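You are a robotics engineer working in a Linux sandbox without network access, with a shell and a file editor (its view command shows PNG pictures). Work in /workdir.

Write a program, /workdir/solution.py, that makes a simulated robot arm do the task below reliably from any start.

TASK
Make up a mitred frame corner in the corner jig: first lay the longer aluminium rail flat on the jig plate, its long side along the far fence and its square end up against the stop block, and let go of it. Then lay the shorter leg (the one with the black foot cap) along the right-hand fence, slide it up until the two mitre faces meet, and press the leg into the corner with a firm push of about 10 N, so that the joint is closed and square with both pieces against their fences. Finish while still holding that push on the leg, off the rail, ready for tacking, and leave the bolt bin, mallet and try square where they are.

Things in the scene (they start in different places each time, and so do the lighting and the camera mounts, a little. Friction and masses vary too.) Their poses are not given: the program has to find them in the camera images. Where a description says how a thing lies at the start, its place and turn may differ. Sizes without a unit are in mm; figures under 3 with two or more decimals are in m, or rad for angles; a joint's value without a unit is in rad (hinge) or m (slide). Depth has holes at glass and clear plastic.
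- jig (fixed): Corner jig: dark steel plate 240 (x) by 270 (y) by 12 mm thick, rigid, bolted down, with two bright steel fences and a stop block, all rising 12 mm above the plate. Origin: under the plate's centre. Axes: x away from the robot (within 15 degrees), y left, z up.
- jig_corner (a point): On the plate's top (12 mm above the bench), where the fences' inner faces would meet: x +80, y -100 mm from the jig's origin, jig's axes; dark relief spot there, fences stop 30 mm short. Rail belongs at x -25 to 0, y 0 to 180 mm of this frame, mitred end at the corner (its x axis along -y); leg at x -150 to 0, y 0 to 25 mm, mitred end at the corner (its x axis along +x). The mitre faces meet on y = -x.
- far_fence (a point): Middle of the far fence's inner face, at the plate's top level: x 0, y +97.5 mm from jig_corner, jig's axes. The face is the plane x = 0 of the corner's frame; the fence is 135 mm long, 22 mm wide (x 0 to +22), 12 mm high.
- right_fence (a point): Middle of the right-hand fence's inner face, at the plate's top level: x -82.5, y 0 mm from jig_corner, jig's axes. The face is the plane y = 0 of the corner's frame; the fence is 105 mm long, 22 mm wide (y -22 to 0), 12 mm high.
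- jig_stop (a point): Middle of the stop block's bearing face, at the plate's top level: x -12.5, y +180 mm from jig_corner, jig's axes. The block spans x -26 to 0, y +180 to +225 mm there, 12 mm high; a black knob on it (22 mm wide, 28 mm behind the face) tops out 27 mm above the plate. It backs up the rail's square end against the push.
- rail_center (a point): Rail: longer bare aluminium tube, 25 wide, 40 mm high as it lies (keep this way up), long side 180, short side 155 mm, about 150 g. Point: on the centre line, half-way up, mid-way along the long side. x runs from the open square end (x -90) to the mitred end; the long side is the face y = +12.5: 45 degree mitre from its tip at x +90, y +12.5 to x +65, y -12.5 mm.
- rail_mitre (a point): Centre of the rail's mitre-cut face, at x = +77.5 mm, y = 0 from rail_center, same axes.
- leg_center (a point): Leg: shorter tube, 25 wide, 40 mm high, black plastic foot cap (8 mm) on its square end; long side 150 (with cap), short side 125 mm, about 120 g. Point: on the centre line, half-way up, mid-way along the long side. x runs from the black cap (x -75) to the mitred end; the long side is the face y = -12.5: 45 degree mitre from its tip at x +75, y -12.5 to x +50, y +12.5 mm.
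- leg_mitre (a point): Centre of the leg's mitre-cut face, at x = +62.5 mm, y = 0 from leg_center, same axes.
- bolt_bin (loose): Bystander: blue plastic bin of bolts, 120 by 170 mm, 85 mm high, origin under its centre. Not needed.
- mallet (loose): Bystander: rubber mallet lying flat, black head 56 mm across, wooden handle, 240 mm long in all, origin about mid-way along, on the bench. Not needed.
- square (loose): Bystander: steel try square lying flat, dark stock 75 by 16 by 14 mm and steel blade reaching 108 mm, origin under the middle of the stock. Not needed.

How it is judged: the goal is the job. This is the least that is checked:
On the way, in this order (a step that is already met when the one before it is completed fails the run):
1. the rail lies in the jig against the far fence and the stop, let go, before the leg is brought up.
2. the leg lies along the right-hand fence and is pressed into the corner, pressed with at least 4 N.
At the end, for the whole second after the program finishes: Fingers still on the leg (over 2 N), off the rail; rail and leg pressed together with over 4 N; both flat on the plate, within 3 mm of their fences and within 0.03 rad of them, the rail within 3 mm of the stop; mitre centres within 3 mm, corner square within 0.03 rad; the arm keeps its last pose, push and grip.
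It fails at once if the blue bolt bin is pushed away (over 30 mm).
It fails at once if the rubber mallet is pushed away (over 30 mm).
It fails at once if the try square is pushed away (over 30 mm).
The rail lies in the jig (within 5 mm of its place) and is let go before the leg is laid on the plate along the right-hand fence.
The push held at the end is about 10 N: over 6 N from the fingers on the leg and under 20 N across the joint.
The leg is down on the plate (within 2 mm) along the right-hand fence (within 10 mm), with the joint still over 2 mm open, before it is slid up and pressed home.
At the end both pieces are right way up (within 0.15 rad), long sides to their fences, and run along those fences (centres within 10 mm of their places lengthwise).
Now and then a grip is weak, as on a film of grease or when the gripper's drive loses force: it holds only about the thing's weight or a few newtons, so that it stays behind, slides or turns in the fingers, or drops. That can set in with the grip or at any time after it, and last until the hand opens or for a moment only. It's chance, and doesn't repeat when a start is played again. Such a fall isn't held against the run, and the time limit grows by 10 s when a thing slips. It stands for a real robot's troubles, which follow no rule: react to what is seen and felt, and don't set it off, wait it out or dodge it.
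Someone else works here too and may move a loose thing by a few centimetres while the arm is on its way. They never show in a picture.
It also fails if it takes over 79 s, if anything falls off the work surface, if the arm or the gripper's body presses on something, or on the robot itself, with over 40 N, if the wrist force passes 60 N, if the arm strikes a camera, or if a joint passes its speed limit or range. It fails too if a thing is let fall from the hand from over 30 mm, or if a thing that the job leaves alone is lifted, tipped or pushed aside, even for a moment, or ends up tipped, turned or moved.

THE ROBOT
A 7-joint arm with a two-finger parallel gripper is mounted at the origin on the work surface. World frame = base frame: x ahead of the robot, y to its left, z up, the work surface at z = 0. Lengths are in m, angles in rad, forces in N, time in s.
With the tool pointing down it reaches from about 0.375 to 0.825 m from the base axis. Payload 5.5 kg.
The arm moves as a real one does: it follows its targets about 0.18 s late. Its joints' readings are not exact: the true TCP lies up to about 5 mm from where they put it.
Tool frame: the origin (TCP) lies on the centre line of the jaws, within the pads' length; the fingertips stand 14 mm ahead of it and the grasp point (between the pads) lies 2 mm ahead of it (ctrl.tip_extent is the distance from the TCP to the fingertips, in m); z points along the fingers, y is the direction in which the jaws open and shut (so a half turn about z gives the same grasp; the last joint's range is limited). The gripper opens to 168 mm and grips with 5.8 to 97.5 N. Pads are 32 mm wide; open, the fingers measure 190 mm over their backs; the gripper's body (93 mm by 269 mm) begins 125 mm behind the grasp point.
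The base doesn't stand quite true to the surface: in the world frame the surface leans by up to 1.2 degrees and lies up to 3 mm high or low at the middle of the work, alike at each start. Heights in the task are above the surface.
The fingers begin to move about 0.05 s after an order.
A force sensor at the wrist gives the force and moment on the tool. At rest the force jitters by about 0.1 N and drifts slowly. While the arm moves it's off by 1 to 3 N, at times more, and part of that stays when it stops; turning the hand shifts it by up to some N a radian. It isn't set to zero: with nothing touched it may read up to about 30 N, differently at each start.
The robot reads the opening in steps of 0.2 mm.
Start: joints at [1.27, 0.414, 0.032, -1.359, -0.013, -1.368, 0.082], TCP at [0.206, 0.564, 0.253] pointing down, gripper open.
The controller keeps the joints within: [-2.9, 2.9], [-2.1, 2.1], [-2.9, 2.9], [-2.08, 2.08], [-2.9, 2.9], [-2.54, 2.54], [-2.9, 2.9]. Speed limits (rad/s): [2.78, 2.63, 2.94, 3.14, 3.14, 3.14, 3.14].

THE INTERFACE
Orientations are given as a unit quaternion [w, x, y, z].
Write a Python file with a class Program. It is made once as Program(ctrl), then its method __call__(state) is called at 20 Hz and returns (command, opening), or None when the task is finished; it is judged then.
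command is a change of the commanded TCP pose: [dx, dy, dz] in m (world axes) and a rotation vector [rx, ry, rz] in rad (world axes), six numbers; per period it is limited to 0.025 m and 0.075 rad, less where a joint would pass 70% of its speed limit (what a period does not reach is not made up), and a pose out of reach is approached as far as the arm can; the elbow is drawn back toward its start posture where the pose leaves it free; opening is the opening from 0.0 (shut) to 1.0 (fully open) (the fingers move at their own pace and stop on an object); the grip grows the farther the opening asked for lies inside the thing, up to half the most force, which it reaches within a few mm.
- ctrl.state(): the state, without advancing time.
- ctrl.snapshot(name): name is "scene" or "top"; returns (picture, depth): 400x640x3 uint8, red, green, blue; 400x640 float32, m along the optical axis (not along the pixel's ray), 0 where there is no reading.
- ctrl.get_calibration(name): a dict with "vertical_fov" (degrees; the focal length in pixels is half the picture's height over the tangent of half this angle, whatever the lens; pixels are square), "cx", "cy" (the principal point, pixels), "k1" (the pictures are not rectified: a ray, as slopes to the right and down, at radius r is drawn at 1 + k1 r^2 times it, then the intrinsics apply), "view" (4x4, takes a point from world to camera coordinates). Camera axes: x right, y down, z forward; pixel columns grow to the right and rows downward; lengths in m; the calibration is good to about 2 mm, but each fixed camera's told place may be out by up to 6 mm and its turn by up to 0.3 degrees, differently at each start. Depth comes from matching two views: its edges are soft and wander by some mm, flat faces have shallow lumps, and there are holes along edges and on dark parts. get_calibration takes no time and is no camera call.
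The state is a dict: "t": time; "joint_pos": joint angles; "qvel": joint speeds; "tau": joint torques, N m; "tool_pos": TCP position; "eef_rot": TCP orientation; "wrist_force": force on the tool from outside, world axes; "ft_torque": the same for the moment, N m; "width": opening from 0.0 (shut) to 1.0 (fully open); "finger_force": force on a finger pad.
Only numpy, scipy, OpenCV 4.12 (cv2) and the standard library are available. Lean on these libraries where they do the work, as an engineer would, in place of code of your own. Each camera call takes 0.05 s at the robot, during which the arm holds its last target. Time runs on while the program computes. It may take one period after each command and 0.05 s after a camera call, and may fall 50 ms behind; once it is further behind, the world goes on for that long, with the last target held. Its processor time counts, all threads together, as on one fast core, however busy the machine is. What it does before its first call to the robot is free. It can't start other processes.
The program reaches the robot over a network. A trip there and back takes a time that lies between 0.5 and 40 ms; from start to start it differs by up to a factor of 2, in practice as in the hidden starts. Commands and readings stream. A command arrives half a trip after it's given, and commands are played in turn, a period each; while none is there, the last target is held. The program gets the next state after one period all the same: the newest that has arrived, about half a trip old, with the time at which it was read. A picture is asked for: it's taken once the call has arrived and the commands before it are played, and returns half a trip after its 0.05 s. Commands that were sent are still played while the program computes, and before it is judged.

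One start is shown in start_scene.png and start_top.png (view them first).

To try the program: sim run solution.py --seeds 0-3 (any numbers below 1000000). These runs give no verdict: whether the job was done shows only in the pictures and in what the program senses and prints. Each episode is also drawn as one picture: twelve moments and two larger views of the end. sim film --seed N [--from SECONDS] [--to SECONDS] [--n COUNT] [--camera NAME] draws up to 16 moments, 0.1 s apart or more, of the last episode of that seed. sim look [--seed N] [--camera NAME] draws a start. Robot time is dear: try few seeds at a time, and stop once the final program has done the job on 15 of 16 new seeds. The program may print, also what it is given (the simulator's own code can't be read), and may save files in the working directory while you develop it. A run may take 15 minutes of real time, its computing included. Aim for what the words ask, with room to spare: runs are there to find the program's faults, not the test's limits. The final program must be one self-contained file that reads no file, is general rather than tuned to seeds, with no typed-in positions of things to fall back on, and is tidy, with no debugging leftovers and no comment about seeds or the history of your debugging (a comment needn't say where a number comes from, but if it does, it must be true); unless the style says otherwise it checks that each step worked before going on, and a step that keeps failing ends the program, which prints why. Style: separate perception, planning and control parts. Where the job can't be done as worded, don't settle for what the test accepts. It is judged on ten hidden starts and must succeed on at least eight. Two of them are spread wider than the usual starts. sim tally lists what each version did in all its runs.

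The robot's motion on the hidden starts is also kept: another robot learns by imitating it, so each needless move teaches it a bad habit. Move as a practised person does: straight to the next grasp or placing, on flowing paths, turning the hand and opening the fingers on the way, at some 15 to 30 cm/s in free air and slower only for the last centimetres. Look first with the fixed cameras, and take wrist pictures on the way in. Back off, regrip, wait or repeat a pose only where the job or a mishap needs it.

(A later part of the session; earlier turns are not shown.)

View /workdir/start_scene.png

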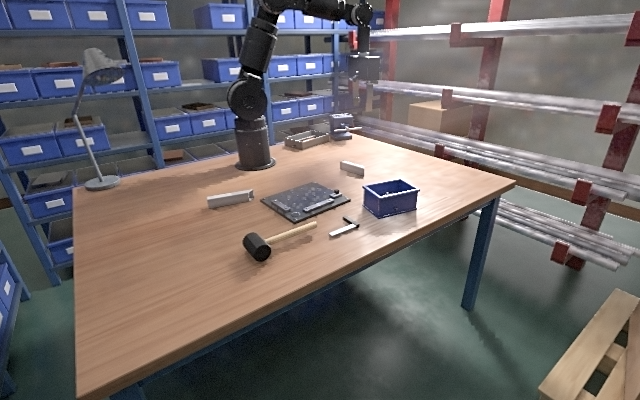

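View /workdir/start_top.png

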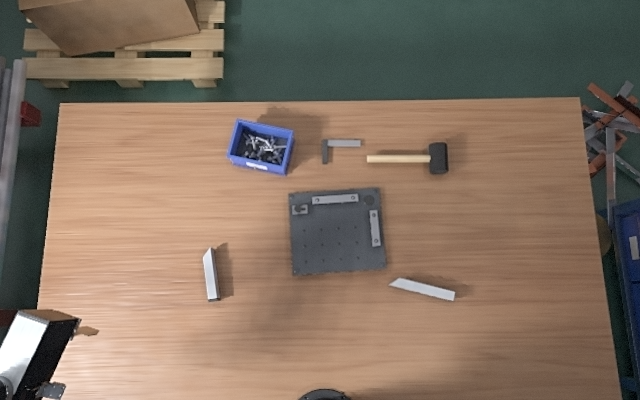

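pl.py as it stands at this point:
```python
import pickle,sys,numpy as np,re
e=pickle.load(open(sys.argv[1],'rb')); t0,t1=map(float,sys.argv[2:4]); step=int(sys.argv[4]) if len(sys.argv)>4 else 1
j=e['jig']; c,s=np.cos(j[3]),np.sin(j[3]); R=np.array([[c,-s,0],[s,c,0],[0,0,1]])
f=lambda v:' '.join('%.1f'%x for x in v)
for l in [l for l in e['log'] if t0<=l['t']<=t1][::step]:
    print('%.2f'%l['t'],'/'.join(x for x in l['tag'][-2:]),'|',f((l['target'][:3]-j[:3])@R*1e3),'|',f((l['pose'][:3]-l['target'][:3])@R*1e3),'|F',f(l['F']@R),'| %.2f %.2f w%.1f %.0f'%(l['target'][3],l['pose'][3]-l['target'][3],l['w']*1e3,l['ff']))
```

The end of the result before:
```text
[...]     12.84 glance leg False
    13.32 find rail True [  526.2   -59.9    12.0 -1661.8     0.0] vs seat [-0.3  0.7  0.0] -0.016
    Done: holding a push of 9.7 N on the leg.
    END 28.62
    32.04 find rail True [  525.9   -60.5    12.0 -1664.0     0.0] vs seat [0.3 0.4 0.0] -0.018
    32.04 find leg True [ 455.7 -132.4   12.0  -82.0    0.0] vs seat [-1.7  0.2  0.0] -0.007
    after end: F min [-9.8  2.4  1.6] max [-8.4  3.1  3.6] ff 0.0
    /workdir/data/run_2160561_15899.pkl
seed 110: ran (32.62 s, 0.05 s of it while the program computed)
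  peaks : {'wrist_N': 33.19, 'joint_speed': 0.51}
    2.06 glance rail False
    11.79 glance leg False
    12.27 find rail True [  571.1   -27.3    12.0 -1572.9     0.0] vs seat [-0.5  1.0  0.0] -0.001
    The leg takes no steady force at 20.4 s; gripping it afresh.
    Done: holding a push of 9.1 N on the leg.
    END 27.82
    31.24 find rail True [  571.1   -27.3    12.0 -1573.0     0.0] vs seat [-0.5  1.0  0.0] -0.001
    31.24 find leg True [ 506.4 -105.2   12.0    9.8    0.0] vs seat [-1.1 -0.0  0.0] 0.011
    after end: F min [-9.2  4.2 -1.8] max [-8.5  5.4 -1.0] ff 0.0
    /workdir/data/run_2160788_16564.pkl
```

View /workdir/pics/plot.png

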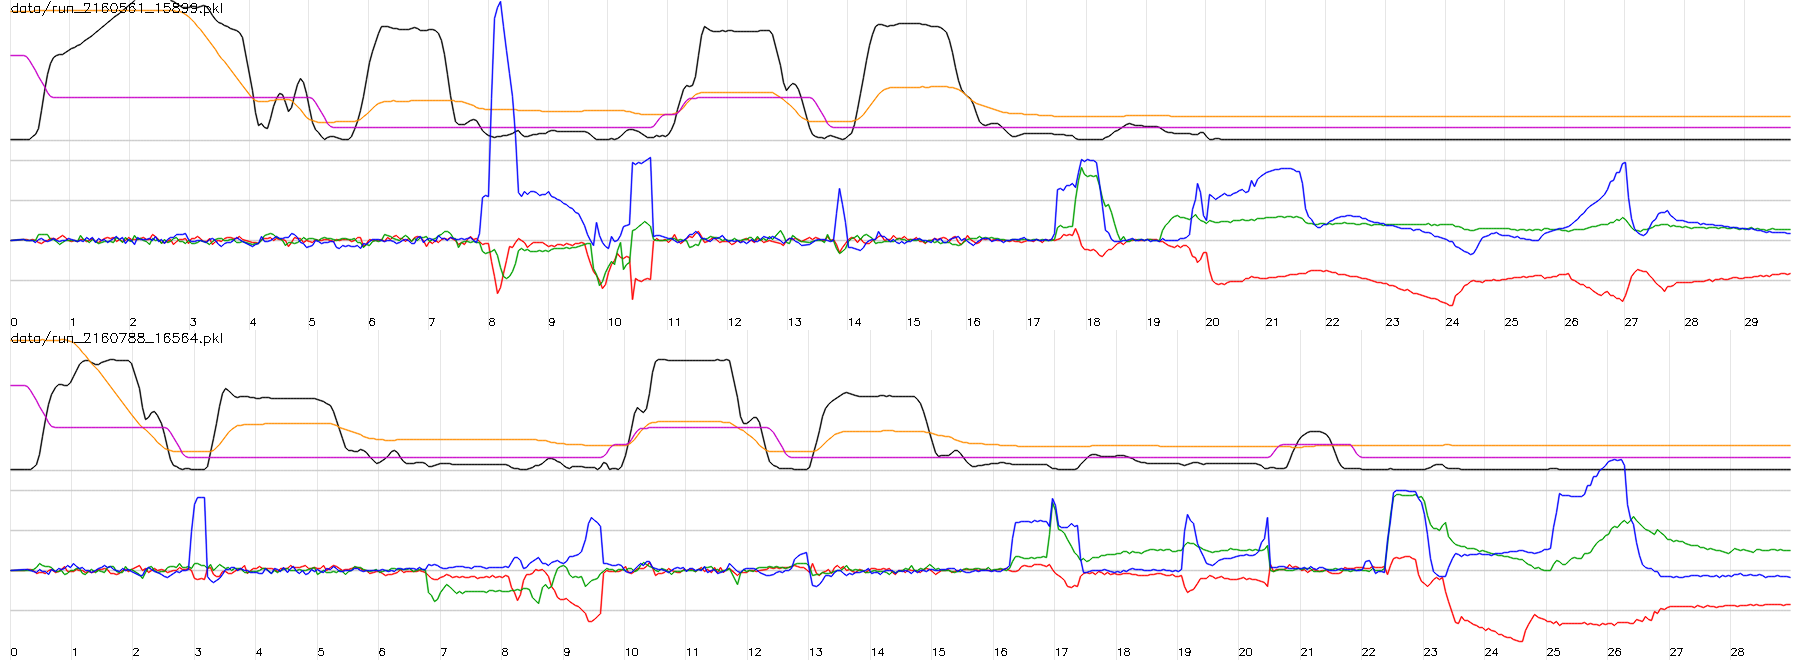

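```bash
cd /workdir; python3 pl.py data/run_2160561* 7.4 10.9 1; echo; python3 pl.py data/run_2160561* 17.2 29.7 3
```

```bash
cd /workdir; python3 pl.py data/run_2160788* 16 29 2
```

```text
7.41 carry:998/follow:790 | -26.5 78.6 58.6 | -1.8 -7.0 7.8 |F 0.0 0.4 0.5 | -1.65 0.02 w24.9 49
7.46 carry:998/follow:790 | -26.5 78.6 56.5 | -0.9 -4.4 9.4 |F -0.0 0.3 0.1 | -1.65 0.01 w24.9 49
7.51 carry:998/follow:790 | -26.5 78.6 54.4 | -0.7 -2.7 10.7 |F -1.1 -1.9 0.1 | -1.65 0.01 w24.9 49
7.56 carry:998/follow:790 | -26.5 78.6 52.3 | -0.5 -0.9 11.7 |F -0.6 -0.6 0.3 | -1.65 0.00 w24.9 49
7.61 carry:998/follow:790 | -26.5 78.6 50.5 | -0.4 0.6 12.3 |F -1.2 -0.3 0.1 | -1.65 0.00 w24.9 49
7.66 carry:998/follow:790 | -26.5 78.6 49.2 | 0.6 1.3 11.9 |F 0.2 -0.5 0.3 | -1.65 0.00 w24.9 49
7.71 carry:998/follow:790 | -26.5 78.6 48.4 | 1.3 1.3 10.5 |F 0.9 -0.6 0.5 | -1.65 0.00 w24.9 49
7.76 carry:998/follow:790 | -26.5 78.6 48.1 | 1.1 1.0 8.3 |F 0.1 -0.5 -0.0 | -1.65 0.00 w24.9 49
7.81 carry:998/follow:790 | -26.5 78.6 48.0 | 0.5 0.6 5.9 |F 0.3 -0.7 -0.5 | -1.65 0.00 w24.9 49
7.86 seat_rail:1023/feel_for:906 | -25.8 80.1 48.0 | -0.8 -1.3 3.8 |F -0.4 -0.7 1.7 | -1.65 -0.00 w24.9 49
7.91 seat_rail:1023/feel_for:906 | -25.1 80.9 48.0 | -1.6 -2.5 2.5 |F -1.0 -2.8 10.7 | -1.65 -0.00 w24.9 49
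7.96 seat_rail:1023/feel_for:906 | -24.4 81.6 48.0 | -2.2 -3.7 1.7 |F -0.9 -3.3 11.2 | -1.65 -0.00 w24.9 49
8.01 seat_rail:1023/feel_for:906 | -23.7 82.4 48.0 | -2.8 -4.5 1.1 |F -0.9 -3.0 11.0 | -1.65 -0.00 w24.9 49
8.06 seat_rail:1023/feel_for:906 | -23.5 82.6 48.0 | -2.8 -4.5 0.7 |F -5.4 -2.9 35.4 | -1.65 -0.00 w24.9 49
8.11 seat_rail:1023/feel_for:906 | -23.3 82.8 48.0 | -2.7 -4.6 0.4 |F -9.2 -2.3 55.3 | -1.65 -0.00 w24.9 49
8.16 seat_rail:1023/feel_for:906 | -23.2 82.9 48.0 | -2.5 -4.8 0.3 |F -13.4 -3.8 58.1 | -1.65 0.00 w24.9 49
8.21 seat_rail:1023/feel_for:906 | -23.0 83.0 48.0 | -2.2 -4.8 0.3 |F -11.9 -6.8 59.7 | -1.65 0.00 w24.9 49
8.26 seat_rail:1023/feel_for:906 | -22.9 83.2 48.0 | -1.9 -4.9 0.3 |F -8.3 -9.2 53.4 | -1.65 0.00 w24.9 49
8.31 seat_rail:1023/feel_for:906 | -22.7 83.4 48.0 | -1.6 -4.9 0.3 |F -5.2 -9.6 47.3 | -1.65 0.00 w24.9 49
8.36 seat_rail:1023/feel_for:906 | -22.5 83.6 48.0 | -1.2 -4.7 0.3 |F -1.5 -9.1 41.7 | -1.65 -0.00 w24.9 49
8.41 seat_rail:1023/feel_for:906 | -22.3 83.8 48.0 | -1.1 -4.4 0.2 |F -1.8 -7.8 35.8 | -1.65 -0.00 w24.9 49
8.46 seat_rail:1023/feel_for:906 | -22.0 84.1 48.0 | -0.9 -3.9 0.1 |F -0.7 -5.9 26.1 | -1.65 -0.00 w24.9 49
8.51 seat_rail:1023/feel_for:906 | -21.3 84.8 48.0 | -1.5 -3.3 -0.3 |F 0.3 -2.7 11.9 | -1.65 -0.00 w24.9 49
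8.56 seat_rail:1023/feel_for:906 | -20.6 85.6 48.0 | -2.2 -3.2 -0.8 |F -0.0 -2.2 10.9 | -1.65 -0.00 w24.9 49
8.61 seat_rail:1023/feel_for:906 | -19.9 86.2 48.0 | -2.8 -3.5 -1.0 |F -0.7 -2.5 12.1 | -1.65 -0.00 w24.9 49
8.66 seat_rail:1023/feel_for:906 | -19.2 86.9 48.0 | -3.3 -3.9 -1.1 |F -1.8 -2.5 11.4 | -1.65 -0.00 w24.9 49
8.71 seat_rail:1023/feel_for:906 | -18.5 87.6 48.0 | -3.6 -4.3 -1.2 |F -1.2 -3.0 12.1 | -1.65 -0.00 w24.9 49
8.76 seat_rail:1023/feel_for:906 | -17.8 88.3 48.0 | -3.9 -4.5 -1.4 |F -0.7 -3.0 12.1 | -1.65 -0.00 w24.9 49
8.81 seat_rail:1023/feel_for:906 | -17.2 89.0 48.0 | -4.2 -4.6 -1.6 |F -0.7 -2.9 11.8 | -1.65 -0.00 w24.9 49
8.86 seat_rail:1023/feel_for:906 | -16.5 89.7 48.0 | -4.6 -4.7 -1.9 |F -0.7 -2.6 11.2 | -1.65 -0.00 w24.9 49
8.91 seat_rail:1023/feel_for:906 | -15.8 90.4 48.0 | -5.1 -4.8 -2.2 |F -0.7 -2.8 11.4 | -1.65 -0.00 w24.9 49
8.96 seat_rail:1023/feel_for:906 | -15.1 91.1 48.0 | -5.5 -4.9 -2.5 |F -1.0 -2.5 11.4 | -1.65 -0.00 w24.9 49
9.01 seat_rail:1023/feel_for:906 | -14.4 91.8 48.0 | -5.5 -4.9 -2.7 |F -1.7 -2.8 12.2 | -1.65 -0.00 w24.9 49
9.06 seat_rail:1023/feel_for:906 | -13.7 92.5 48.0 | -5.4 -4.9 -2.8 |F -1.3 -2.5 10.9 | -1.65 -0.00 w24.9 49
9.11 seat_rail:1023/feel_for:906 | -13.0 93.2 48.0 | -5.0 -4.8 -2.7 |F -1.5 -2.1 10.5 | -1.65 -0.00 w24.9 49
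9.16 seat_rail:1023/feel_for:906 | -12.3 93.9 48.0 | -4.8 -4.8 -2.7 |F -1.1 -2.1 10.2 | -1.65 -0.00 w24.9 49
9.21 seat_rail:1023/feel_for:906 | -11.6 94.6 48.0 | -4.8 -4.7 -2.6 |F -1.1 -2.2 9.8 | -1.65 -0.00 w24.9 49
9.26 seat_rail:1023/feel_for:906 | -10.9 95.3 48.0 | -4.8 -4.7 -2.6 |F -1.3 -2.0 9.2 | -1.65 -0.00 w24.9 49
9.31 seat_rail:1023/feel_for:906 | -10.2 96.0 48.0 | -4.8 -4.6 -2.5 |F -0.9 -1.8 8.9 | -1.65 -0.00 w24.9 49
9.36 seat_rail:1023/feel_for:906 | -9.5 96.7 48.0 | -4.8 -4.6 -2.5 |F -1.1 -2.1 8.2 | -1.65 -0.00 w24.9 49
9.41 seat_rail:1023/feel_for:906 | -8.8 97.4 48.0 | -4.7 -4.6 -2.4 |F -1.3 -1.8 7.8 | -1.65 -0.00 w24.9 49
9.46 seat_rail:1023/feel_for:906 | -8.1 98.1 48.0 | -4.7 -4.5 -2.3 |F -0.8 -1.8 6.8 | -1.65 -0.00 w24.9 49
9.51 seat_rail:1023/feel_for:906 | -7.4 98.8 48.0 | -4.7 -4.4 -2.3 |F -0.9 -1.5 6.6 | -1.65 -0.00 w24.9 49
9.56 seat_rail:1023/feel_for:906 | -6.7 99.5 48.0 | -4.7 -4.4 -2.2 |F -0.5 -1.3 5.2 | -1.65 -0.00 w24.9 49
9.61 seat_rail:1023/feel_for:906 | -6.0 100.2 48.0 | -4.7 -4.3 -2.0 |F -0.8 -1.1 3.6 | -1.65 -0.00 w24.9 49
9.66 seat_rail:1023/feel_for:906 | -8.2 100.9 48.0 | -2.1 -4.1 -1.8 |F -3.5 -0.9 1.3 | -1.65 -0.00 w24.9 49
9.71 seat_rail:1023/feel_for:906 | -8.2 101.6 48.0 | -1.9 -3.9 -1.5 |F -5.9 -1.0 -0.1 | -1.65 -0.00 w24.9 49
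9.76 seat_rail:1023/feel_for:906 | -8.3 99.3 48.0 | -1.7 -1.2 -1.3 |F -8.0 -7.0 -1.4 | -1.65 -0.00 w24.9 49
9.81 seat_rail:1023/feel_for:906 | -8.3 99.3 48.0 | -1.6 -1.1 -1.3 |F -9.0 -8.7 4.4 | -1.65 -0.00 w24.9 49
9.86 seat_rail:1023/feel_for:906 | -8.4 99.2 48.0 | -1.5 -1.0 -1.3 |F -10.0 -11.3 1.2 | -1.65 -0.00 w24.9 49
9.91 run:946/seat_rail:1028 | -8.5 99.1 47.9 | -1.4 -0.9 -1.1 |F -12.2 -10.4 -0.7 | -1.65 -0.00 w24.9 49
9.96 run:946/seat_rail:1028 | -8.6 99.0 47.7 | -1.2 -0.7 -0.8 |F -11.2 -8.1 -1.7 | -1.65 -0.00 w24.9 49
10.01 run:946/seat_rail:1028 | -8.7 98.7 47.0 | -1.2 -0.6 -0.2 |F -8.1 -6.7 -2.2 | -1.65 -0.00 w24.9 28
10.06 run:946/seat_rail:1028 | -8.7 98.4 46.0 | -1.0 -0.2 1.0 |F -6.2 -5.3 0.8 | -1.65 -0.00 w25.1 7
10.11 run:946/seat_rail:1028 | -8.7 98.0 44.6 | -0.9 0.2 2.6 |F -5.2 -6.2 -0.5 | -1.65 -0.00 w25.1 7
10.16 run:946/seat_rail:1028 | -8.7 97.5 43.0 | -0.9 0.7 4.1 |F -3.3 -2.5 -0.0 | -1.65 -0.00 w25.1 6
10.21 run:946/seat_rail:1028 | -8.7 97.0 41.4 | -0.9 0.9 5.5 |F -4.5 -0.5 1.2 | -1.65 0.00 w25.1 8
10.26 run:946/seat_rail:1028 | -8.7 96.6 40.0 | -0.9 1.3 6.3 |F -4.6 -7.3 3.4 | -1.65 0.00 w25.1 8
10.31 run:946/seat_rail:1028 | -8.7 96.2 39.0 | -0.9 1.2 6.3 |F -4.1 -6.2 3.6 | -1.65 0.00 w25.1 8
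10.36 run:946/seat_rail:1028 | -8.7 96.1 38.3 | -0.9 0.9 5.8 |F -4.3 -5.7 3.9 | -1.65 0.00 w25.1 8
10.41 run:946/seat_rail:1028 | -8.9 96.0 38.1 | -1.2 0.5 4.7 |F -14.9 2.3 19.3 | -1.65 0.00 w25.1 9
10.46 run:946/seat_rail:1028 | -8.9 96.0 38.0 | -1.4 0.2 3.6 |F -9.7 2.5 19.0 | -1.65 0.00 w25.1 9
10.51 seat_rail:1029/feel_for:906 | -9.0 96.0 38.1 | -1.3 -0.3 2.5 |F -10.0 3.3 19.3 | -1.65 -0.00 w25.1 9
10.56 seat_rail:1029/feel_for:906 | -9.1 96.0 38.2 | -1.2 -0.9 1.6 |F -10.5 4.0 19.1 | -1.65 -0.00 w25.1 9
10.61 seat_rail:1029/feel_for:906 | -9.2 96.0 38.3 | -1.1 -1.3 1.0 |F -9.9 4.5 19.7 | -1.65 -0.00 w25.1 9
10.66 release:839/hold:775 | -9.2 96.0 38.3 | -1.1 -1.6 0.6 |F -9.6 4.2 20.1 | -1.65 -0.00 w25.1 9
10.71 release:839/hold:775 | -9.2 96.0 38.3 | -1.1 -1.6 0.5 |F -9.8 3.5 20.5 | -1.65 -0.00 w25.1 9
10.76 release:839/hold:775 | -9.2 96.0 38.3 | -0.6 -1.5 0.4 |F -0.4 0.1 0.8 | -1.65 -0.00 w26.8 0
10.81 pick:975/follow:790 | -11.4 96.0 38.6 | 0.5 -1.2 0.1 |F 0.5 -0.1 1.1 | -1.65 -0.00 w34.0 0
10.86 pick:975/follow:790 | -11.4 96.0 39.7 | 0.6 -0.7 -1.2 |F -0.1 -0.0 1.1 | -1.65 -0.00 w43.7 0

17.22 fit_leg:1064/feel_for:906 | -123.0 17.4 35.4 | 0.0 3.5 2.2 |F -0.2 -0.2 -0.1 | -0.08 -0.00 w25.1 5
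17.37 fit_leg:1064/feel_for:906 | -123.0 15.3 34.4 | -0.1 3.6 2.1 |F -0.0 -0.0 -0.1 | -0.08 -0.00 w25.1 5
17.52 fit_leg:1064/feel_for:906 | -123.0 13.2 35.3 | -0.3 3.8 0.2 |F 0.2 3.1 12.6 | -0.08 -0.00 w25.1 5
17.67 fit_leg:1064/feel_for:906 | -123.0 11.3 35.5 | -0.6 3.9 -0.5 |F 1.2 3.1 13.7 | -0.08 0.00 w25.1 5
17.82 fit_leg:1064/feel_for:906 | -123.0 12.1 35.7 | -1.0 1.5 -0.7 |F 2.9 10.2 13.2 | -0.08 0.00 w25.1 5
17.97 fit_leg:1067/press_home:1089 | -122.6 12.7 36.0 | -1.3 0.8 -1.1 |F -2.3 16.3 19.7 | -0.08 -0.00 w25.1 8
18.12 fit_leg:1067/press_home:1089 | -121.5 13.2 36.3 | -2.4 0.3 -1.4 |F -2.5 15.9 19.9 | -0.08 -0.00 w25.1 8
18.27 fit_leg:1067/press_home:1089 | -119.9 13.6 36.5 | -4.0 -0.2 -1.5 |F -4.2 10.3 8.3 | -0.08 -0.00 w25.1 5
18.42 fit_leg:1067/press_home:1089 | -116.4 13.8 36.5 | -6.6 -0.4 -1.3 |F -2.4 6.9 0.0 | -0.08 -0.00 w25.1 7
18.57 fit_leg:1067/press_home:1089 | -111.1 13.7 36.5 | -8.6 -0.2 -0.9 |F -0.7 -0.1 -0.5 | -0.08 -0.00 w25.1 6
18.72 fit_leg:1067/press_home:1089 | -105.8 13.6 36.3 | -8.4 0.1 0.1 |F -0.2 -0.4 0.0 | -0.08 -0.00 w25.1 6
18.87 fit_leg:1067/press_home:1089 | -100.5 13.4 36.2 | -8.1 1.3 0.4 |F -0.0 0.2 -0.1 | -0.08 0.00 w25.1 6
19.02 fit_leg:1067/press_home:1089 | -95.4 13.1 36.0 | -8.0 1.7 0.6 |F 0.2 0.0 0.1 | -0.08 0.00 w25.1 6
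19.17 fit_leg:1067/press_home:1089 | -91.8 12.7 35.7 | -6.5 1.3 0.8 |F 0.2 -0.0 -0.1 | -0.08 0.00 w25.1 6
19.32 fit_leg:1067/press_home:1089 | -89.3 12.6 35.4 | -4.8 0.9 0.8 |F -0.8 3.6 -0.2 | -0.08 -0.00 w25.1 7
19.47 fit_leg:1067/press_home:1089 | -86.9 12.6 35.0 | -4.5 0.8 0.8 |F -1.8 6.0 -0.1 | -0.08 0.00 w25.1 8
19.62 fit_leg:1067/press_home:1089 | -84.5 12.6 34.6 | -4.3 0.8 1.0 |F -1.5 5.6 0.4 | -0.08 0.00 w25.1 7
19.77 fit_leg:1067/press_home:1089 | -82.1 12.6 34.7 | -4.4 0.8 0.6 |F -4.1 5.6 7.6 | -0.08 0.00 w25.1 7
19.92 fit_leg:1067/press_home:1089 | -79.9 12.6 34.9 | -4.4 0.9 0.4 |F -4.9 4.9 11.9 | -0.08 -0.00 w25.1 7
20.07 fit_leg:1067/press_home:1089 | -78.9 12.6 34.9 | -3.4 0.9 0.3 |F -7.7 4.8 11.4 | -0.08 -0.00 w25.1 7
20.22 fit_leg:1067/press_home:1089 | -78.9 12.6 35.0 | -3.0 0.9 0.0 |F -11.1 4.5 10.6 | -0.08 -0.00 w25.1 7
20.37 fit_leg:1067/press_home:1089 | -78.9 12.6 35.2 | -2.9 0.9 -0.2 |F -10.6 4.5 11.2 | -0.08 -0.00 w25.1 7
20.52 fit_leg:1067/press_home:1089 | -78.9 12.6 35.3 | -2.8 0.9 -0.4 |F -10.3 4.8 11.8 | -0.08 -0.00 w25.1 7
20.67 fit_leg:1067/press_home:1089 | -78.8 12.6 35.5 | -2.7 0.9 -0.6 |F -9.7 4.9 12.0 | -0.08 -0.00 w25.1 7
20.82 fit_leg:1067/press_home:1089 | -78.8 12.6 35.7 | -2.7 0.9 -0.8 |F -9.5 5.0 13.5 | -0.08 -0.00 w25.1 15
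20.97 fit_leg:1067/press_home:1089 | -78.7 12.6 35.9 | -2.8 0.9 -1.1 |F -9.6 5.4 16.4 | -0.08 -0.00 w25.1 15
21.12 fit_leg:1067/press_home:1089 | -78.7 12.6 36.2 | -2.8 0.8 -1.4 |F -9.5 5.6 17.4 | -0.08 -0.00 w25.1 15
21.27 fit_leg:1067/press_home:1089 | -78.6 12.6 36.5 | -2.9 0.8 -1.7 |F -9.2 5.8 17.8 | -0.08 -0.00 w25.1 15
21.42 fit_leg:1067/press_home:1089 | -78.5 12.6 36.8 | -3.0 0.8 -1.9 |F -8.7 5.8 17.8 | -0.08 -0.00 w25.1 15
21.57 fit_leg:1067/press_home:1089 | -78.4 12.6 37.1 | -3.1 0.8 -2.2 |F -8.4 5.6 17.1 | -0.08 -0.00 w25.1 15
21.72 fit_leg:1067/press_home:1089 | -78.3 12.6 37.1 | -3.2 0.8 -2.3 |F -8.0 4.1 5.9 | -0.08 -0.00 w25.1 15
21.87 fit_leg:1067/press_home:1089 | -78.2 12.6 37.1 | -3.3 0.8 -2.3 |F -7.6 3.8 3.1 | -0.08 -0.00 w25.1 15
22.02 fit_leg:1067/press_home:1089 | -78.0 12.6 37.1 | -3.5 0.8 -2.3 |F -7.7 3.9 4.0 | -0.08 -0.00 w25.1 15
22.17 fit_leg:1067/press_home:1089 | -77.9 12.6 37.2 | -3.6 0.8 -2.3 |F -8.1 4.0 5.4 | -0.08 -0.00 w25.1 15
22.32 fit_leg:1067/press_home:1089 | -77.8 12.6 37.2 | -3.7 0.8 -2.3 |F -8.7 4.3 6.0 | -0.08 -0.00 w25.1 15
22.47 fit_leg:1067/press_home:1089 | -77.7 12.6 37.2 | -3.8 0.8 -2.3 |F -9.2 4.2 5.9 | -0.08 -0.00 w25.1 15
22.62 fit_leg:1067/press_home:1089 | -77.7 12.6 37.2 | -3.8 0.8 -2.3 |F -9.6 4.0 5.4 | -0.08 -0.00 w25.1 15
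22.77 fit_leg:1067/press_home:1089 | -77.6 12.6 37.2 | -3.9 0.8 -2.3 |F -10.1 3.7 4.7 | -0.08 -0.00 w25.1 15
22.92 push_holds:1109/hold:775 | -77.6 12.6 37.2 | -3.8 0.8 -2.3 |F -10.6 3.8 4.1 | -0.08 -0.00 w25.1 15
23.07 push_holds:1109/hold:775 | -77.6 12.6 37.2 | -3.8 0.8 -2.3 |F -11.4 3.8 3.6 | -0.08 -0.00 w25.1 15
23.22 push_holds:1109/hold:775 | -77.6 12.6 37.2 | -3.8 0.8 -2.2 |F -12.0 3.9 3.2 | -0.08 -0.00 w25.1 15
23.37 push_holds:1109/hold:775 | -77.6 12.6 37.2 | -3.8 0.8 -2.2 |F -12.4 3.9 3.0 | -0.08 -0.00 w25.1 15
23.52 fit_leg:1067/press_home:1089 | -77.7 12.6 37.2 | -3.7 0.8 -2.1 |F -13.4 3.8 2.6 | -0.08 -0.00 w25.1 15
23.67 fit_leg:1067/press_home:1089 | -77.8 12.6 37.2 | -3.5 0.8 -2.1 |F -14.2 3.9 2.0 | -0.08 -0.00 w25.1 15
23.82 fit_leg:1067/press_home:1089 | -78.0 12.6 37.2 | -3.3 0.8 -2.0 |F -14.7 4.0 0.8 | -0.08 -0.00 w25.1 15
23.97 fit_leg:1067/press_home:1089 | -78.2 12.6 37.2 | -3.1 0.8 -1.9 |F -15.6 3.9 0.4 | -0.08 -0.00 w25.1 15
24.12 fit_leg:1067/press_home:1089 | -78.4 12.6 37.1 | -2.8 0.8 -1.7 |F -16.4 3.9 -0.4 | -0.08 -0.00 w25.1 15
24.27 fit_leg:1067/press_home:1089 | -78.5 12.6 37.0 | -2.7 0.8 -1.5 |F -12.5 3.1 -2.3 | -0.08 -0.00 w25.1 15
24.42 fit_leg:1067/press_home:1089 | -78.5 12.6 36.9 | -2.7 0.8 -1.3 |F -10.4 2.4 -3.7 | -0.08 -0.00 w25.1 15
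24.57 push_holds:1109/hold:775 | -78.5 12.6 36.7 | -2.7 0.8 -1.1 |F -10.3 2.8 -0.6 | -0.08 -0.00 w25.1 15
24.72 push_holds:1109/hold:775 | -78.5 12.6 36.7 | -2.7 0.8 -1.2 |F -10.1 2.9 1.2 | -0.08 -0.00 w25.1 15
24.87 push_holds:1109/hold:775 | -78.5 12.6 36.7 | -2.7 0.8 -1.2 |F -10.2 2.9 1.8 | -0.08 -0.00 w25.1 15
25.02 push_holds:1109/hold:775 | -78.5 12.6 36.7 | -2.7 0.8 -1.2 |F -9.8 2.8 1.0 | -0.08 -0.00 w25.1 15
25.17 push_holds:1109/hold:775 | -78.5 12.6 36.7 | -2.7 0.8 -1.2 |F -9.4 2.6 0.7 | -0.08 -0.00 w25.1 15
25.32 push_holds:1109/hold:775 | -78.5 12.6 36.7 | -2.7 0.8 -1.2 |F -9.2 2.7 0.3 | -0.08 -0.00 w25.1 15
25.47 fit_leg:1067/press_home:1089 | -78.5 12.6 36.6 | -2.8 0.8 -1.1 |F -9.1 2.4 -0.1 | -0.08 -0.00 w25.1 15
25.62 fit_leg:1067/press_home:1089 | -78.4 12.6 36.4 | -2.8 0.8 -0.8 |F -8.9 2.5 0.8 | -0.08 -0.00 w25.1 15
25.77 fit_leg:1067/press_home:1089 | -78.3 12.6 36.0 | -2.9 0.8 -0.5 |F -9.4 2.7 2.1 | -0.08 -0.00 w25.1 15
25.92 fit_leg:1067/press_home:1089 | -78.2 12.6 35.6 | -3.0 0.8 -0.2 |F -8.7 2.6 2.8 | -0.08 -0.00 w25.1 15
26.07 fit_leg:1067/press_home:1089 | -78.1 12.6 35.2 | -3.2 0.8 0.1 |F -8.4 2.2 3.3 | -0.08 -0.00 w25.1 15
26.22 fit_leg:1067/press_home:1089 | -78.1 12.6 34.7 | -3.2 0.8 0.5 |F -10.6 2.6 5.2 | -0.08 -0.00 w25.1 15
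26.37 fit_leg:1067/press_home:1089 | -78.1 12.6 35.2 | -3.2 0.8 -0.2 |F -11.8 2.8 7.6 | -0.08 -0.00 w25.1 15
26.52 push_holds:1109/hold:775 | -78.1 12.6 35.2 | -3.2 0.8 -0.2 |F -13.2 3.5 9.4 | -0.08 -0.00 w25.1 15
26.67 fit_leg:1067/press_home:1089 | -78.2 12.6 35.3 | -3.2 0.8 -0.4 |F -13.1 3.8 11.4 | -0.08 -0.00 w25.1 15
26.82 fit_leg:1067/press_home:1089 | -78.3 12.6 35.5 | -3.1 0.8 -0.6 |F -13.8 4.5 14.8 | -0.08 -0.00 w25.1 15
26.97 fit_leg:1067/press_home:1089 | -78.5 12.6 35.7 | -2.9 0.8 -0.9 |F -15.5 5.5 19.2 | -0.08 -0.00 w25.1 15
27.12 fit_leg:1067/press_home:1089 | -78.5 12.6 35.9 | -2.9 0.8 -1.0 |F -9.0 3.0 5.3 | -0.08 -0.00 w25.1 15
27.27 fit_leg:1067/press_home:1089 | -78.4 12.6 35.9 | -3.0 0.8 -1.0 |F -7.6 2.2 1.3 | -0.08 -0.00 w25.1 15
27.42 fit_leg:1067/press_home:1089 | -78.2 12.6 35.9 | -3.1 0.8 -1.0 |F -9.0 2.9 3.1 | -0.08 -0.00 w25.1 15
27.57 fit_leg:1067/press_home:1089 | -78.2 12.6 35.9 | -3.1 0.8 -1.0 |F -11.3 3.7 6.5 | -0.08 -0.00 w25.1 15
27.72 push_holds:1109/hold:775 | -78.3 12.6 35.9 | -3.1 0.8 -1.0 |F -11.7 3.9 7.5 | -0.08 -0.00 w25.1 15
27.87 push_holds:1109/hold:775 | -78.3 12.6 35.9 | -3.1 0.8 -1.0 |F -10.7 3.3 4.9 | -0.08 -0.00 w25.1 15
28.02 push_holds:1109/hold:775 | -78.3 12.6 35.9 | -3.1 0.8 -1.0 |F -10.6 3.5 4.7 | -0.08 -0.00 w25.1 15
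28.17 push_holds:1109/hold:775 | -78.3 12.6 35.9 | -3.1 0.8 -1.0 |F -10.3 3.0 4.3 | -0.08 -0.00 w25.1 15
28.32 push_holds:1109/hold:775 | -78.3 12.6 35.9 | -3.1 0.8 -1.0 |F -10.3 3.2 4.1 | -0.08 -0.00 w25.1 15
28.47 push_holds:1109/hold:775 | -78.3 12.6 35.9 | -3.1 0.8 -1.0 |F -10.3 3.1 3.8 | -0.08 -0.00 w25.1 15
28.62  | -78.3 12.6 35.9 | -3.1 0.8 -1.0 |F -9.7 3.1 3.6 | -0.08 -0.00 w25.1 15
28.77  | -78.3 12.6 35.9 | -3.1 0.8 -1.0 |F -9.7 3.0 3.2 | -0.08 -0.00 w25.1 15
28.92  | -78.3 12.6 35.9 | -3.1 0.8 -1.0 |F -9.6 2.7 2.9 | -0.08 -0.00 w25.1 15
29.07  | -78.3 12.6 35.9 | -3.1 0.8 -1.0 |F -9.3 3.0 2.6 | -0.08 -0.00 w25.1 15
29.22  | -78.3 12.6 35.9 | -3.1 0.8 -1.0 |F -9.2 2.8 2.3 | -0.08 -0.00 w25.1 15
29.37  | -78.3 12.6 35.9 | -3.1 0.8 -1.0 |F -9.0 2.4 2.0 | -0.08 -0.00 w25.1 15
29.52  | -78.3 12.6 35.9 | -3.1 0.8 -1.0 |F -8.7 2.7 1.9 | -0.08 -0.00 w25.1 15
29.67  | -78.3 12.6 35.9 | -3.1 0.8 -1.0 |F -8.4 2.6 1.8 | -0.08 -0.00 w25.1 15
```

```text
16.02 fit_leg:1064/feel_for:906 | -123.0 18.8 36.1 | 0.3 4.2 2.3 |F -0.2 0.1 -0.1 | -0.00 -0.00 w25.1 13
16.12 fit_leg:1064/feel_for:906 | -123.0 17.4 35.4 | 0.2 4.1 2.2 |F 0.2 0.3 -0.4 | -0.00 -0.00 w25.1 13
16.22 fit_leg:1064/feel_for:906 | -123.0 16.0 34.8 | 0.2 3.9 2.2 |F 0.4 -0.1 0.4 | -0.00 -0.00 w25.1 13
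16.32 fit_leg:1064/feel_for:906 | -123.0 14.6 35.6 | 0.2 3.8 0.7 |F -0.3 2.1 7.9 | -0.00 -0.00 w25.1 3
16.42 fit_leg:1064/feel_for:906 | -123.0 13.2 35.7 | 0.3 4.0 0.2 |F -0.1 3.4 11.9 | -0.00 -0.00 w25.1 5
16.52 fit_leg:1064/feel_for:906 | -123.0 11.8 35.8 | 0.2 4.0 -0.1 |F 1.2 2.9 12.1 | -0.00 -0.00 w25.1 5
16.62 fit_leg:1064/feel_for:906 | -123.0 10.4 35.9 | -0.0 3.9 -0.3 |F 1.0 3.0 11.8 | -0.00 -0.00 w25.1 5
16.72 fit_leg:1064/feel_for:906 | -123.0 9.1 36.0 | -0.2 3.9 -0.6 |F 1.3 3.1 12.2 | -0.00 -0.00 w25.1 5
16.82 fit_leg:1064/feel_for:906 | -123.0 7.7 36.1 | -0.5 3.9 -0.8 |F 1.1 3.3 12.2 | -0.00 -0.00 w25.1 5
16.92 fit_leg:1064/feel_for:906 | -123.0 9.3 36.2 | -0.7 1.0 -1.1 |F 1.5 8.9 10.9 | -0.00 -0.00 w25.1 5
17.02 fit_leg:1064/feel_for:906 | -123.0 9.6 36.4 | -0.7 0.5 -1.6 |F -1.0 14.9 16.1 | -0.00 -0.00 w25.1 7
17.12 fit_leg:1067/press_home:1089 | -121.7 9.8 36.5 | -1.9 0.4 -1.8 |F -1.8 9.8 10.7 | -0.00 0.00 w25.1 5
17.22 fit_leg:1067/press_home:1089 | -120.3 9.9 36.6 | -3.2 0.4 -2.0 |F -4.2 7.6 10.7 | -0.00 0.00 w25.1 5
17.32 fit_leg:1067/press_home:1089 | -118.7 9.9 36.7 | -4.6 0.4 -2.1 |F -3.8 4.3 11.0 | -0.00 0.00 w25.1 5
17.42 fit_leg:1067/press_home:1089 | -116.2 9.9 36.7 | -6.8 0.4 -2.2 |F -1.7 2.4 3.0 | -0.00 0.00 w25.1 6
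17.52 fit_leg:1067/press_home:1089 | -112.6 9.9 36.7 | -8.3 0.4 -1.5 |F -0.7 2.2 -0.5 | -0.00 0.00 w25.1 5
17.62 fit_leg:1067/press_home:1089 | -109.1 9.9 36.7 | -8.5 0.4 -0.1 |F -0.6 3.0 -0.1 | -0.00 0.00 w25.1 5
17.72 fit_leg:1067/press_home:1089 | -105.6 9.9 36.6 | -8.2 0.4 0.6 |F -0.4 3.2 -0.1 | -0.00 0.00 w25.1 5
17.82 fit_leg:1067/press_home:1089 | -102.1 9.9 36.5 | -8.2 0.4 0.6 |F -1.2 3.6 0.2 | -0.00 0.00 w25.1 5
17.92 fit_leg:1067/press_home:1089 | -98.6 9.9 36.4 | -8.4 0.4 0.5 |F -1.1 3.8 -0.4 | -0.00 0.00 w25.1 5
18.02 fit_leg:1067/press_home:1089 | -95.2 9.9 36.3 | -8.3 0.4 0.6 |F -1.2 4.2 -0.4 | -0.00 -0.00 w25.1 5
18.12 fit_leg:1067/press_home:1089 | -92.7 9.9 36.1 | -7.3 0.4 0.7 |F -0.8 4.6 -0.2 | -0.00 -0.00 w25.1 6
18.22 fit_leg:1067/press_home:1089 | -90.8 9.9 35.9 | -5.8 0.4 0.8 |F -1.0 4.2 0.2 | -0.00 -0.00 w25.1 6
18.32 fit_leg:1067/press_home:1089 | -89.2 9.9 35.7 | -4.6 0.4 0.8 |F -1.2 4.4 0.1 | -0.00 -0.00 w25.1 6
18.42 fit_leg:1067/press_home:1089 | -87.6 9.9 35.5 | -4.1 0.3 0.9 |F -1.3 4.2 0.1 | -0.00 -0.00 w25.1 6
18.52 fit_leg:1067/press_home:1089 | -86.0 9.9 35.2 | -3.9 0.3 1.0 |F -1.3 5.0 -0.0 | -0.00 -0.00 w25.1 6
18.62 fit_leg:1067/press_home:1089 | -84.4 9.9 35.0 | -3.9 0.3 1.1 |F -1.0 5.0 0.0 | -0.00 -0.00 w25.1 6
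18.72 fit_leg:1067/press_home:1089 | -82.8 9.9 34.7 | -3.8 0.3 1.2 |F -0.9 5.1 -0.0 | -0.00 -0.00 w25.1 6
18.82 fit_leg:1067/press_home:1089 | -81.2 9.9 34.4 | -3.8 0.3 1.3 |F -1.3 5.1 -0.1 | -0.00 -0.00 w25.1 6
18.92 fit_leg:1067/press_home:1089 | -79.6 9.9 34.0 | -3.8 0.3 1.3 |F -1.0 4.7 -0.3 | -0.00 -0.00 w25.1 6
19.02 fit_leg:1067/press_home:1089 | -78.0 9.9 33.6 | -3.8 0.3 1.4 |F -1.5 4.9 -0.3 | -0.00 -0.00 w25.1 6
19.12 fit_leg:1067/press_home:1089 | -76.4 9.9 34.0 | -4.0 0.3 0.8 |F -4.0 6.2 9.7 | -0.00 -0.00 w25.1 6
19.22 fit_leg:1067/press_home:1089 | -75.1 9.9 34.1 | -4.0 0.3 0.6 |F -5.2 6.7 12.5 | -0.00 0.00 w25.1 6
19.32 fit_leg:1067/press_home:1089 | -73.5 10.0 34.2 | -3.7 0.3 0.5 |F -3.3 5.8 6.6 | -0.00 -0.00 w25.1 6
19.42 fit_leg:1067/press_home:1089 | -71.9 10.0 34.2 | -3.7 0.2 0.6 |F -2.1 5.1 3.5 | -0.00 0.00 w25.1 6
19.52 fit_leg:1067/press_home:1089 | -70.3 10.0 34.2 | -3.8 0.3 0.6 |F -1.4 4.6 1.4 | -0.00 0.00 w25.1 6
19.62 fit_leg:1067/press_home:1089 | -68.7 10.0 34.2 | -3.8 0.2 0.6 |F -2.0 4.7 1.7 | -0.00 -0.00 w25.1 6
19.72 fit_leg:1067/press_home:1089 | -67.1 10.0 34.2 | -3.8 0.2 0.6 |F -1.7 4.9 2.7 | -0.00 0.00 w25.1 6
19.82 fit_leg:1067/press_home:1089 | -65.5 10.0 34.2 | -3.8 0.2 0.6 |F -2.2 4.8 2.9 | -0.00 -0.00 w25.1 6
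19.92 fit_leg:1067/press_home:1089 | -63.9 10.0 34.2 | -3.8 0.2 0.6 |F -2.3 5.1 3.1 | -0.00 -0.00 w25.1 6
20.02 fit_leg:1067/press_home:1089 | -62.3 10.0 34.2 | -3.8 0.2 0.7 |F -2.0 4.8 3.6 | -0.00 0.00 w25.1 6
20.12 fit_leg:1067/press_home:1089 | -60.7 10.0 34.2 | -3.8 0.2 0.6 |F -2.3 5.0 3.8 | -0.00 -0.00 w25.1 6
20.22 fit_leg:1067/press_home:1089 | -60.0 10.0 34.2 | -3.0 0.2 0.7 |F -2.3 4.9 3.7 | -0.00 -0.00 w25.1 6
20.32 fit_leg:1067/press_home:1089 | -60.0 10.0 34.2 | -1.4 0.2 0.7 |F -2.6 5.0 4.7 | -0.00 -0.00 w25.1 6
20.42 release:839/hold:775 | -60.0 10.0 34.2 | -0.4 0.2 0.7 |F -3.1 5.2 8.0 | -0.00 0.00 w25.1 6
20.52 release:839/hold:775 | -60.0 10.0 34.2 | -0.1 -0.0 0.5 |F 1.3 -0.1 0.5 | -0.00 0.00 w26.6 0
20.62 fit_leg:1074/follow:790 | -61.0 10.0 34.2 | 1.0 -0.5 0.4 |F 0.2 -0.2 0.6 | -0.00 0.00 w43.5 0
20.72 fit_leg:1074/follow:790 | -65.8 10.0 34.4 | 6.1 -0.4 0.0 |F 0.0 0.0 0.8 | -0.00 -0.00 w50.9 0
20.82 fit_leg:1074/follow:790 | -74.5 10.0 34.6 | 14.5 -0.2 -0.5 |F 1.4 -0.1 0.4 | -0.00 0.00 w51.9 0
20.92 fit_leg:1074/follow:790 | -84.2 10.0 34.9 | 19.8 0.1 -1.3 |F 0.9 0.1 0.4 | -0.00 0.00 w51.9 0
21.02 fit_leg:1074/follow:790 | -93.9 10.1 35.2 | 22.1 0.9 -1.5 |F -0.0 0.0 0.3 | -0.00 -0.00 w51.9 0
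21.12 fit_leg:1074/follow:790 | -103.6 10.1 35.4 | 23.0 0.9 -0.9 |F -0.6 0.3 0.2 | -0.00 -0.00 w51.9 0
21.22 fit_leg:1074/follow:790 | -113.1 10.1 35.7 | 23.1 -0.6 0.0 |F 0.1 -0.4 0.5 | -0.00 -0.00 w51.9 0
21.32 fit_leg:1074/follow:790 | -120.2 10.2 35.9 | 20.5 -1.3 0.4 |F -0.5 -0.3 0.5 | -0.00 -0.00 w51.9 0
21.42 fit_leg:1074/follow:790 | -122.8 10.2 36.0 | 13.7 -0.9 0.5 |F -0.2 0.1 0.1 | -0.00 0.00 w51.9 0
21.52 fit_leg:1075/hold:775 | -123.0 10.2 36.0 | 6.1 -0.2 0.7 |F -0.9 0.2 -0.1 | -0.00 0.00 w51.9 0
21.62 fit_leg:1075/hold:775 | -123.0 10.2 36.0 | 2.1 0.1 1.0 |F -1.0 0.2 0.1 | -0.00 0.00 w51.9 0
21.72 close:821/hold:775 | -123.0 10.2 36.0 | 1.1 0.2 0.9 |F 0.5 -0.2 0.1 | -0.00 0.00 w51.9 0
21.82 close:821/hold:775 | -123.0 10.2 36.0 | 0.9 0.2 0.7 |F 0.5 -0.3 0.2 | -0.00 0.00 w50.5 0
21.92 close:821/hold:775 | -123.0 10.2 36.0 | 0.6 0.3 0.6 |F 0.7 -0.2 -0.1 | -0.00 0.00 w33.3 0
22.02 close:821/hold:775 | -123.0 10.2 36.0 | 0.4 0.4 0.5 |F 0.5 -0.2 0.1 | -0.00 0.00 w25.8 0
22.12 fit_leg:1064/feel_for:906 | -123.0 8.8 36.0 | 0.3 1.8 0.4 |F 0.4 -0.3 2.5 | -0.00 0.00 w25.1 15
22.22 fit_leg:1064/feel_for:906 | -123.0 7.4 36.0 | 0.3 3.0 0.5 |F 0.5 -0.1 -0.8 | -0.00 0.00 w25.1 6
22.32 fit_leg:1064/feel_for:906 | -123.0 6.0 36.0 | 0.3 4.3 0.5 |F 0.6 -0.1 -0.5 | -0.00 0.00 w25.1 6
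22.42 fit_leg:1064/feel_for:906 | -123.0 7.5 36.0 | 0.2 2.7 0.5 |F -1.1 6.5 7.3 | -0.00 0.00 w25.1 4
22.52 fit_leg:1064/feel_for:906 | -123.0 7.9 36.1 | 0.0 2.0 0.2 |F 2.9 18.1 19.3 | -0.00 0.00 w25.1 10
22.62 fit_leg:1067/press_home:1089 | -122.3 8.4 36.3 | -0.7 1.6 -0.0 |F 3.0 18.8 19.9 | -0.00 0.00 w25.1 9
22.72 fit_leg:1067/press_home:1089 | -121.6 8.8 36.6 | -1.4 1.1 -0.3 |F 3.3 18.7 19.9 | -0.00 0.00 w25.1 9
22.82 fit_leg:1067/press_home:1089 | -120.9 9.3 36.8 | -2.1 0.6 -0.5 |F 3.0 18.7 19.7 | -0.00 0.00 w25.1 9
22.92 fit_leg:1067/press_home:1089 | -120.2 9.7 37.0 | -2.8 0.2 -0.7 |F -1.1 18.1 17.9 | -0.00 -0.00 w25.1 9
23.02 fit_leg:1067/press_home:1089 | -119.3 10.2 37.1 | -3.5 -0.3 -0.7 |F -3.3 17.1 13.8 | -0.00 -0.00 w25.1 9
23.12 fit_leg:1067/press_home:1089 | -117.9 10.4 37.2 | -4.8 -0.6 -0.6 |F -3.5 11.3 2.8 | -0.00 -0.00 w25.1 9
23.22 fit_leg:1067/press_home:1089 | -116.1 10.6 37.2 | -5.6 -0.9 -0.1 |F -1.8 10.5 -1.2 | -0.00 -0.01 w25.1 11
23.32 fit_leg:1067/press_home:1089 | -114.3 10.8 37.1 | -6.1 -1.1 0.6 |F -1.9 11.0 -1.6 | -0.00 -0.01 w25.1 12
23.42 fit_leg:1067/press_home:1089 | -114.6 10.9 37.0 | -5.1 -1.2 1.0 |F -7.8 8.5 0.6 | -0.00 -0.01 w25.1 11
23.52 fit_leg:1067/press_home:1089 | -114.6 11.0 37.0 | -5.0 -1.1 0.7 |F -13.2 6.3 4.1 | -0.00 -0.01 w25.1 10
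23.62 fit_leg:1067/press_home:1089 | -114.7 11.0 36.9 | -4.9 -1.0 0.5 |F -11.7 5.8 3.4 | -0.00 -0.01 w25.1 9
23.72 fit_leg:1067/press_home:1089 | -114.7 11.0 36.8 | -4.9 -1.0 0.6 |F -12.7 5.4 3.7 | -0.00 -0.01 w25.1 9
23.82 fit_leg:1067/press_home:1089 | -114.8 11.0 36.6 | -4.8 -1.0 0.7 |F -13.7 5.3 4.0 | -0.00 -0.01 w25.1 9
23.92 fit_leg:1067/press_home:1089 | -114.9 11.0 36.5 | -4.7 -1.0 0.8 |F -14.3 4.7 4.2 | -0.00 -0.01 w25.1 9
24.02 fit_leg:1067/press_home:1089 | -115.0 11.0 36.3 | -4.6 -1.0 1.0 |F -15.1 4.6 3.9 | -0.00 -0.01 w25.1 9
24.12 fit_leg:1067/press_home:1089 | -115.1 11.0 36.1 | -4.4 -0.9 1.1 |F -15.1 4.2 3.7 | -0.00 -0.01 w25.1 15
24.22 fit_leg:1067/press_home:1089 | -115.3 11.0 36.0 | -4.3 -0.9 1.3 |F -16.2 3.7 4.2 | -0.00 -0.01 w25.1 16
24.32 fit_leg:1067/press_home:1089 | -115.4 11.0 35.8 | -4.1 -0.9 1.5 |F -16.6 3.3 4.4 | -0.00 -0.01 w25.1 16
24.42 fit_leg:1067/press_home:1089 | -115.6 11.0 35.6 | -3.9 -0.9 1.7 |F -16.9 3.1 4.6 | -0.00 -0.01 w25.1 16
24.52 fit_leg:1067/press_home:1089 | -115.8 11.0 35.3 | -3.7 -0.9 1.9 |F -17.5 2.9 4.6 | -0.00 -0.01 w25.1 16
24.62 fit_leg:1067/press_home:1089 | -116.0 11.0 35.1 | -3.4 -0.9 2.2 |F -17.9 2.6 5.0 | -0.00 -0.01 w25.1 16
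24.72 fit_leg:1067/press_home:1089 | -116.1 11.0 34.8 | -3.4 -0.8 2.4 |F -13.7 1.3 4.5 | -0.00 -0.01 w25.1 16
24.82 fit_leg:1067/press_home:1089 | -116.2 10.9 34.4 | -3.4 -0.7 2.8 |F -11.1 0.5 4.1 | -0.00 -0.01 w25.1 16
24.92 fit_leg:1067/press_home:1089 | -116.2 10.9 34.0 | -3.4 -0.7 3.0 |F -12.1 0.2 4.7 | -0.00 -0.01 w25.1 16
25.02 fit_leg:1067/press_home:1089 | -116.2 10.8 33.6 | -3.4 -0.5 3.3 |F -12.9 -0.1 5.2 | -0.00 -0.01 w25.1 16
25.12 fit_leg:1067/press_home:1089 | -116.3 10.7 34.0 | -3.3 -0.3 2.5 |F -13.3 1.5 10.5 | -0.00 -0.00 w25.1 15
25.22 fit_leg:1067/press_home:1089 | -116.3 10.5 34.2 | -3.1 -0.1 2.2 |F -13.8 2.1 19.2 | -0.00 -0.00 w24.9 15
25.32 fit_leg:1067/press_home:1089 | -116.4 10.4 34.4 | -3.0 0.1 2.0 |F -13.5 1.5 18.6 | -0.00 -0.00 w24.9 15
25.42 fit_leg:1067/press_home:1089 | -116.5 10.3 34.6 | -2.9 0.2 1.8 |F -13.4 2.9 18.5 | -0.00 -0.00 w24.9 15
25.52 fit_leg:1067/press_home:1089 | -116.5 10.1 34.8 | -2.9 0.4 1.6 |F -13.4 2.8 18.3 | -0.00 -0.00 w24.9 15
25.62 fit_leg:1067/press_home:1089 | -116.6 9.9 35.0 | -2.8 0.6 1.4 |F -13.1 4.1 18.8 | -0.00 -0.00 w24.9 14
25.72 fit_leg:1067/press_home:1089 | -116.7 9.7 35.3 | -2.8 0.8 1.1 |F -13.3 4.4 21.0 | -0.00 -0.00 w24.9 15
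25.82 fit_leg:1067/press_home:1089 | -116.7 9.5 35.5 | -2.7 1.0 0.8 |F -13.5 6.7 23.4 | -0.00 -0.00 w24.9 14
25.92 fit_leg:1067/press_home:1089 | -116.8 9.2 35.8 | -2.6 1.2 0.5 |F -13.4 7.7 25.4 | -0.00 -0.00 w24.9 14
26.02 fit_leg:1067/press_home:1089 | -116.9 9.0 36.2 | -2.5 1.4 0.1 |F -13.3 9.0 27.1 | -0.00 -0.00 w24.9 14
26.12 fit_leg:1067/press_home:1089 | -117.0 8.8 36.5 | -2.4 1.6 -0.2 |F -13.8 10.8 27.6 | -0.00 -0.00 w24.9 14
26.22 fit_leg:1067/press_home:1089 | -117.0 8.5 36.8 | -2.4 1.8 -0.6 |F -13.1 12.0 27.6 | -0.00 -0.00 w24.9 14
26.32 fit_leg:1067/press_home:1089 | -117.1 8.5 37.1 | -2.3 1.7 -0.8 |F -13.2 11.6 16.4 | -0.00 -0.00 w24.9 14
26.42 fit_leg:1067/press_home:1089 | -117.1 8.7 37.2 | -2.2 1.4 -0.9 |F -13.4 13.5 11.4 | -0.00 -0.00 w24.9 14
26.52 fit_leg:1067/press_home:1089 | -117.2 9.0 37.2 | -2.2 1.2 -0.9 |F -12.5 11.7 3.6 | -0.00 -0.00 w24.9 14
26.62 fit_leg:1067/press_home:1089 | -117.2 9.1 37.2 | -2.2 1.0 -0.8 |F -11.7 10.2 0.5 | -0.00 -0.00 w24.9 14
26.72 fit_leg:1067/press_home:1089 | -117.2 9.3 37.2 | -2.1 0.9 -0.7 |F -12.7 9.4 0.3 | -0.00 -0.00 w24.9 14
26.82 fit_leg:1067/press_home:1089 | -117.2 9.4 37.1 | -2.1 0.7 -0.6 |F -10.8 10.2 -0.4 | -0.00 -0.00 w24.9 14
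26.92 push_holds:1109/hold:775 | -117.2 9.5 37.1 | -2.2 0.7 -0.6 |F -9.9 8.5 -1.5 | -0.00 -0.00 w24.9 14
27.02 push_holds:1109/hold:775 | -117.2 9.5 37.1 | -2.2 0.7 -0.6 |F -9.2 7.5 -1.6 | -0.00 -0.00 w24.9 14
27.12 push_holds:1109/hold:775 | -117.2 9.5 37.1 | -2.2 0.7 -0.6 |F -9.0 7.3 -1.7 | -0.00 -0.00 w24.9 14
27.22 push_holds:1109/hold:775 | -117.2 9.5 37.1 | -2.2 0.7 -0.6 |F -9.1 7.0 -1.8 | -0.00 -0.00 w24.9 14
27.32 push_holds:1109/hold:775 | -117.2 9.5 37.1 | -2.2 0.7 -0.6 |F -9.2 6.5 -1.5 | -0.00 -0.00 w24.9 14
27.42 push_holds:1109/hold:775 | -117.2 9.5 37.1 | -2.2 0.7 -0.5 |F -9.3 6.1 -1.4 | -0.00 -0.00 w24.9 14
27.52 push_holds:1109/hold:775 | -117.2 9.5 37.1 | -2.2 0.7 -0.5 |F -9.0 5.7 -1.6 | -0.00 -0.00 w24.9 15
27.62 push_holds:1109/hold:775 | -117.2 9.5 37.1 | -2.1 0.7 -0.5 |F -9.0 5.2 -1.4 | -0.00 -0.00 w24.9 15
27.72 push_holds:1109/hold:775 | -117.2 9.5 37.1 | -2.2 0.7 -0.5 |F -9.1 5.2 -1.7 | -0.00 -0.00 w24.9 15
27.82  | -117.2 9.5 37.1 | -2.1 0.7 -0.5 |F -9.1 4.9 -1.8 | -0.00 -0.00 w24.9 15
27.92  | -117.2 9.5 37.1 | -2.1 0.7 -0.5 |F -9.0 4.4 -1.7 | -0.00 -0.00 w24.9 15
28.02  | -117.2 9.5 37.1 | -2.1 0.7 -0.5 |F -8.9 4.6 -1.6 | -0.00 -0.00 w24.9 14
28.12  | -117.2 9.5 37.1 | -2.1 0.7 -0.5 |F -9.2 5.0 -1.0 | -0.00 -0.00 w24.9 15
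28.22  | -117.2 9.5 37.1 | -2.2 0.7 -0.5 |F -9.0 5.0 -1.3 | -0.00 -0.00 w24.9 15
28.32  | -117.2 9.5 37.1 | -2.1 0.7 -0.5 |F -8.7 4.6 -1.2 | -0.00 -0.00 w24.9 15
28.42  | -117.2 9.5 37.1 | -2.1 0.7 -0.5 |F -8.6 5.2 -1.4 | -0.00 -0.00 w24.9 15
28.52  | -117.2 9.5 37.1 | -2.2 0.7 -0.5 |F -8.8 5.0 -1.3 | -0.00 -0.00 w24.9 15
28.62  | -117.2 9.5 37.1 | -2.1 0.7 -0.5 |F -8.7 4.9 -1.7 | -0.00 -0.00 w24.9 15
28.72  | -117.2 9.5 37.1 | -2.2 0.7 -0.5 |F -8.7 5.1 -1.6 | -0.00 -0.00 w24.9 15
28.82  | -117.2 9.5 37.1 | -2.1 0.7 -0.5 |F -8.7 5.1 -1.6 | -0.00 -0.00 w24.9 15
28.92  | -117.2 9.5 37.1 | -2.1 0.7 -0.5 |F -8.6 5.0 -1.6 | -0.00 -0.00 w24.9 15
```

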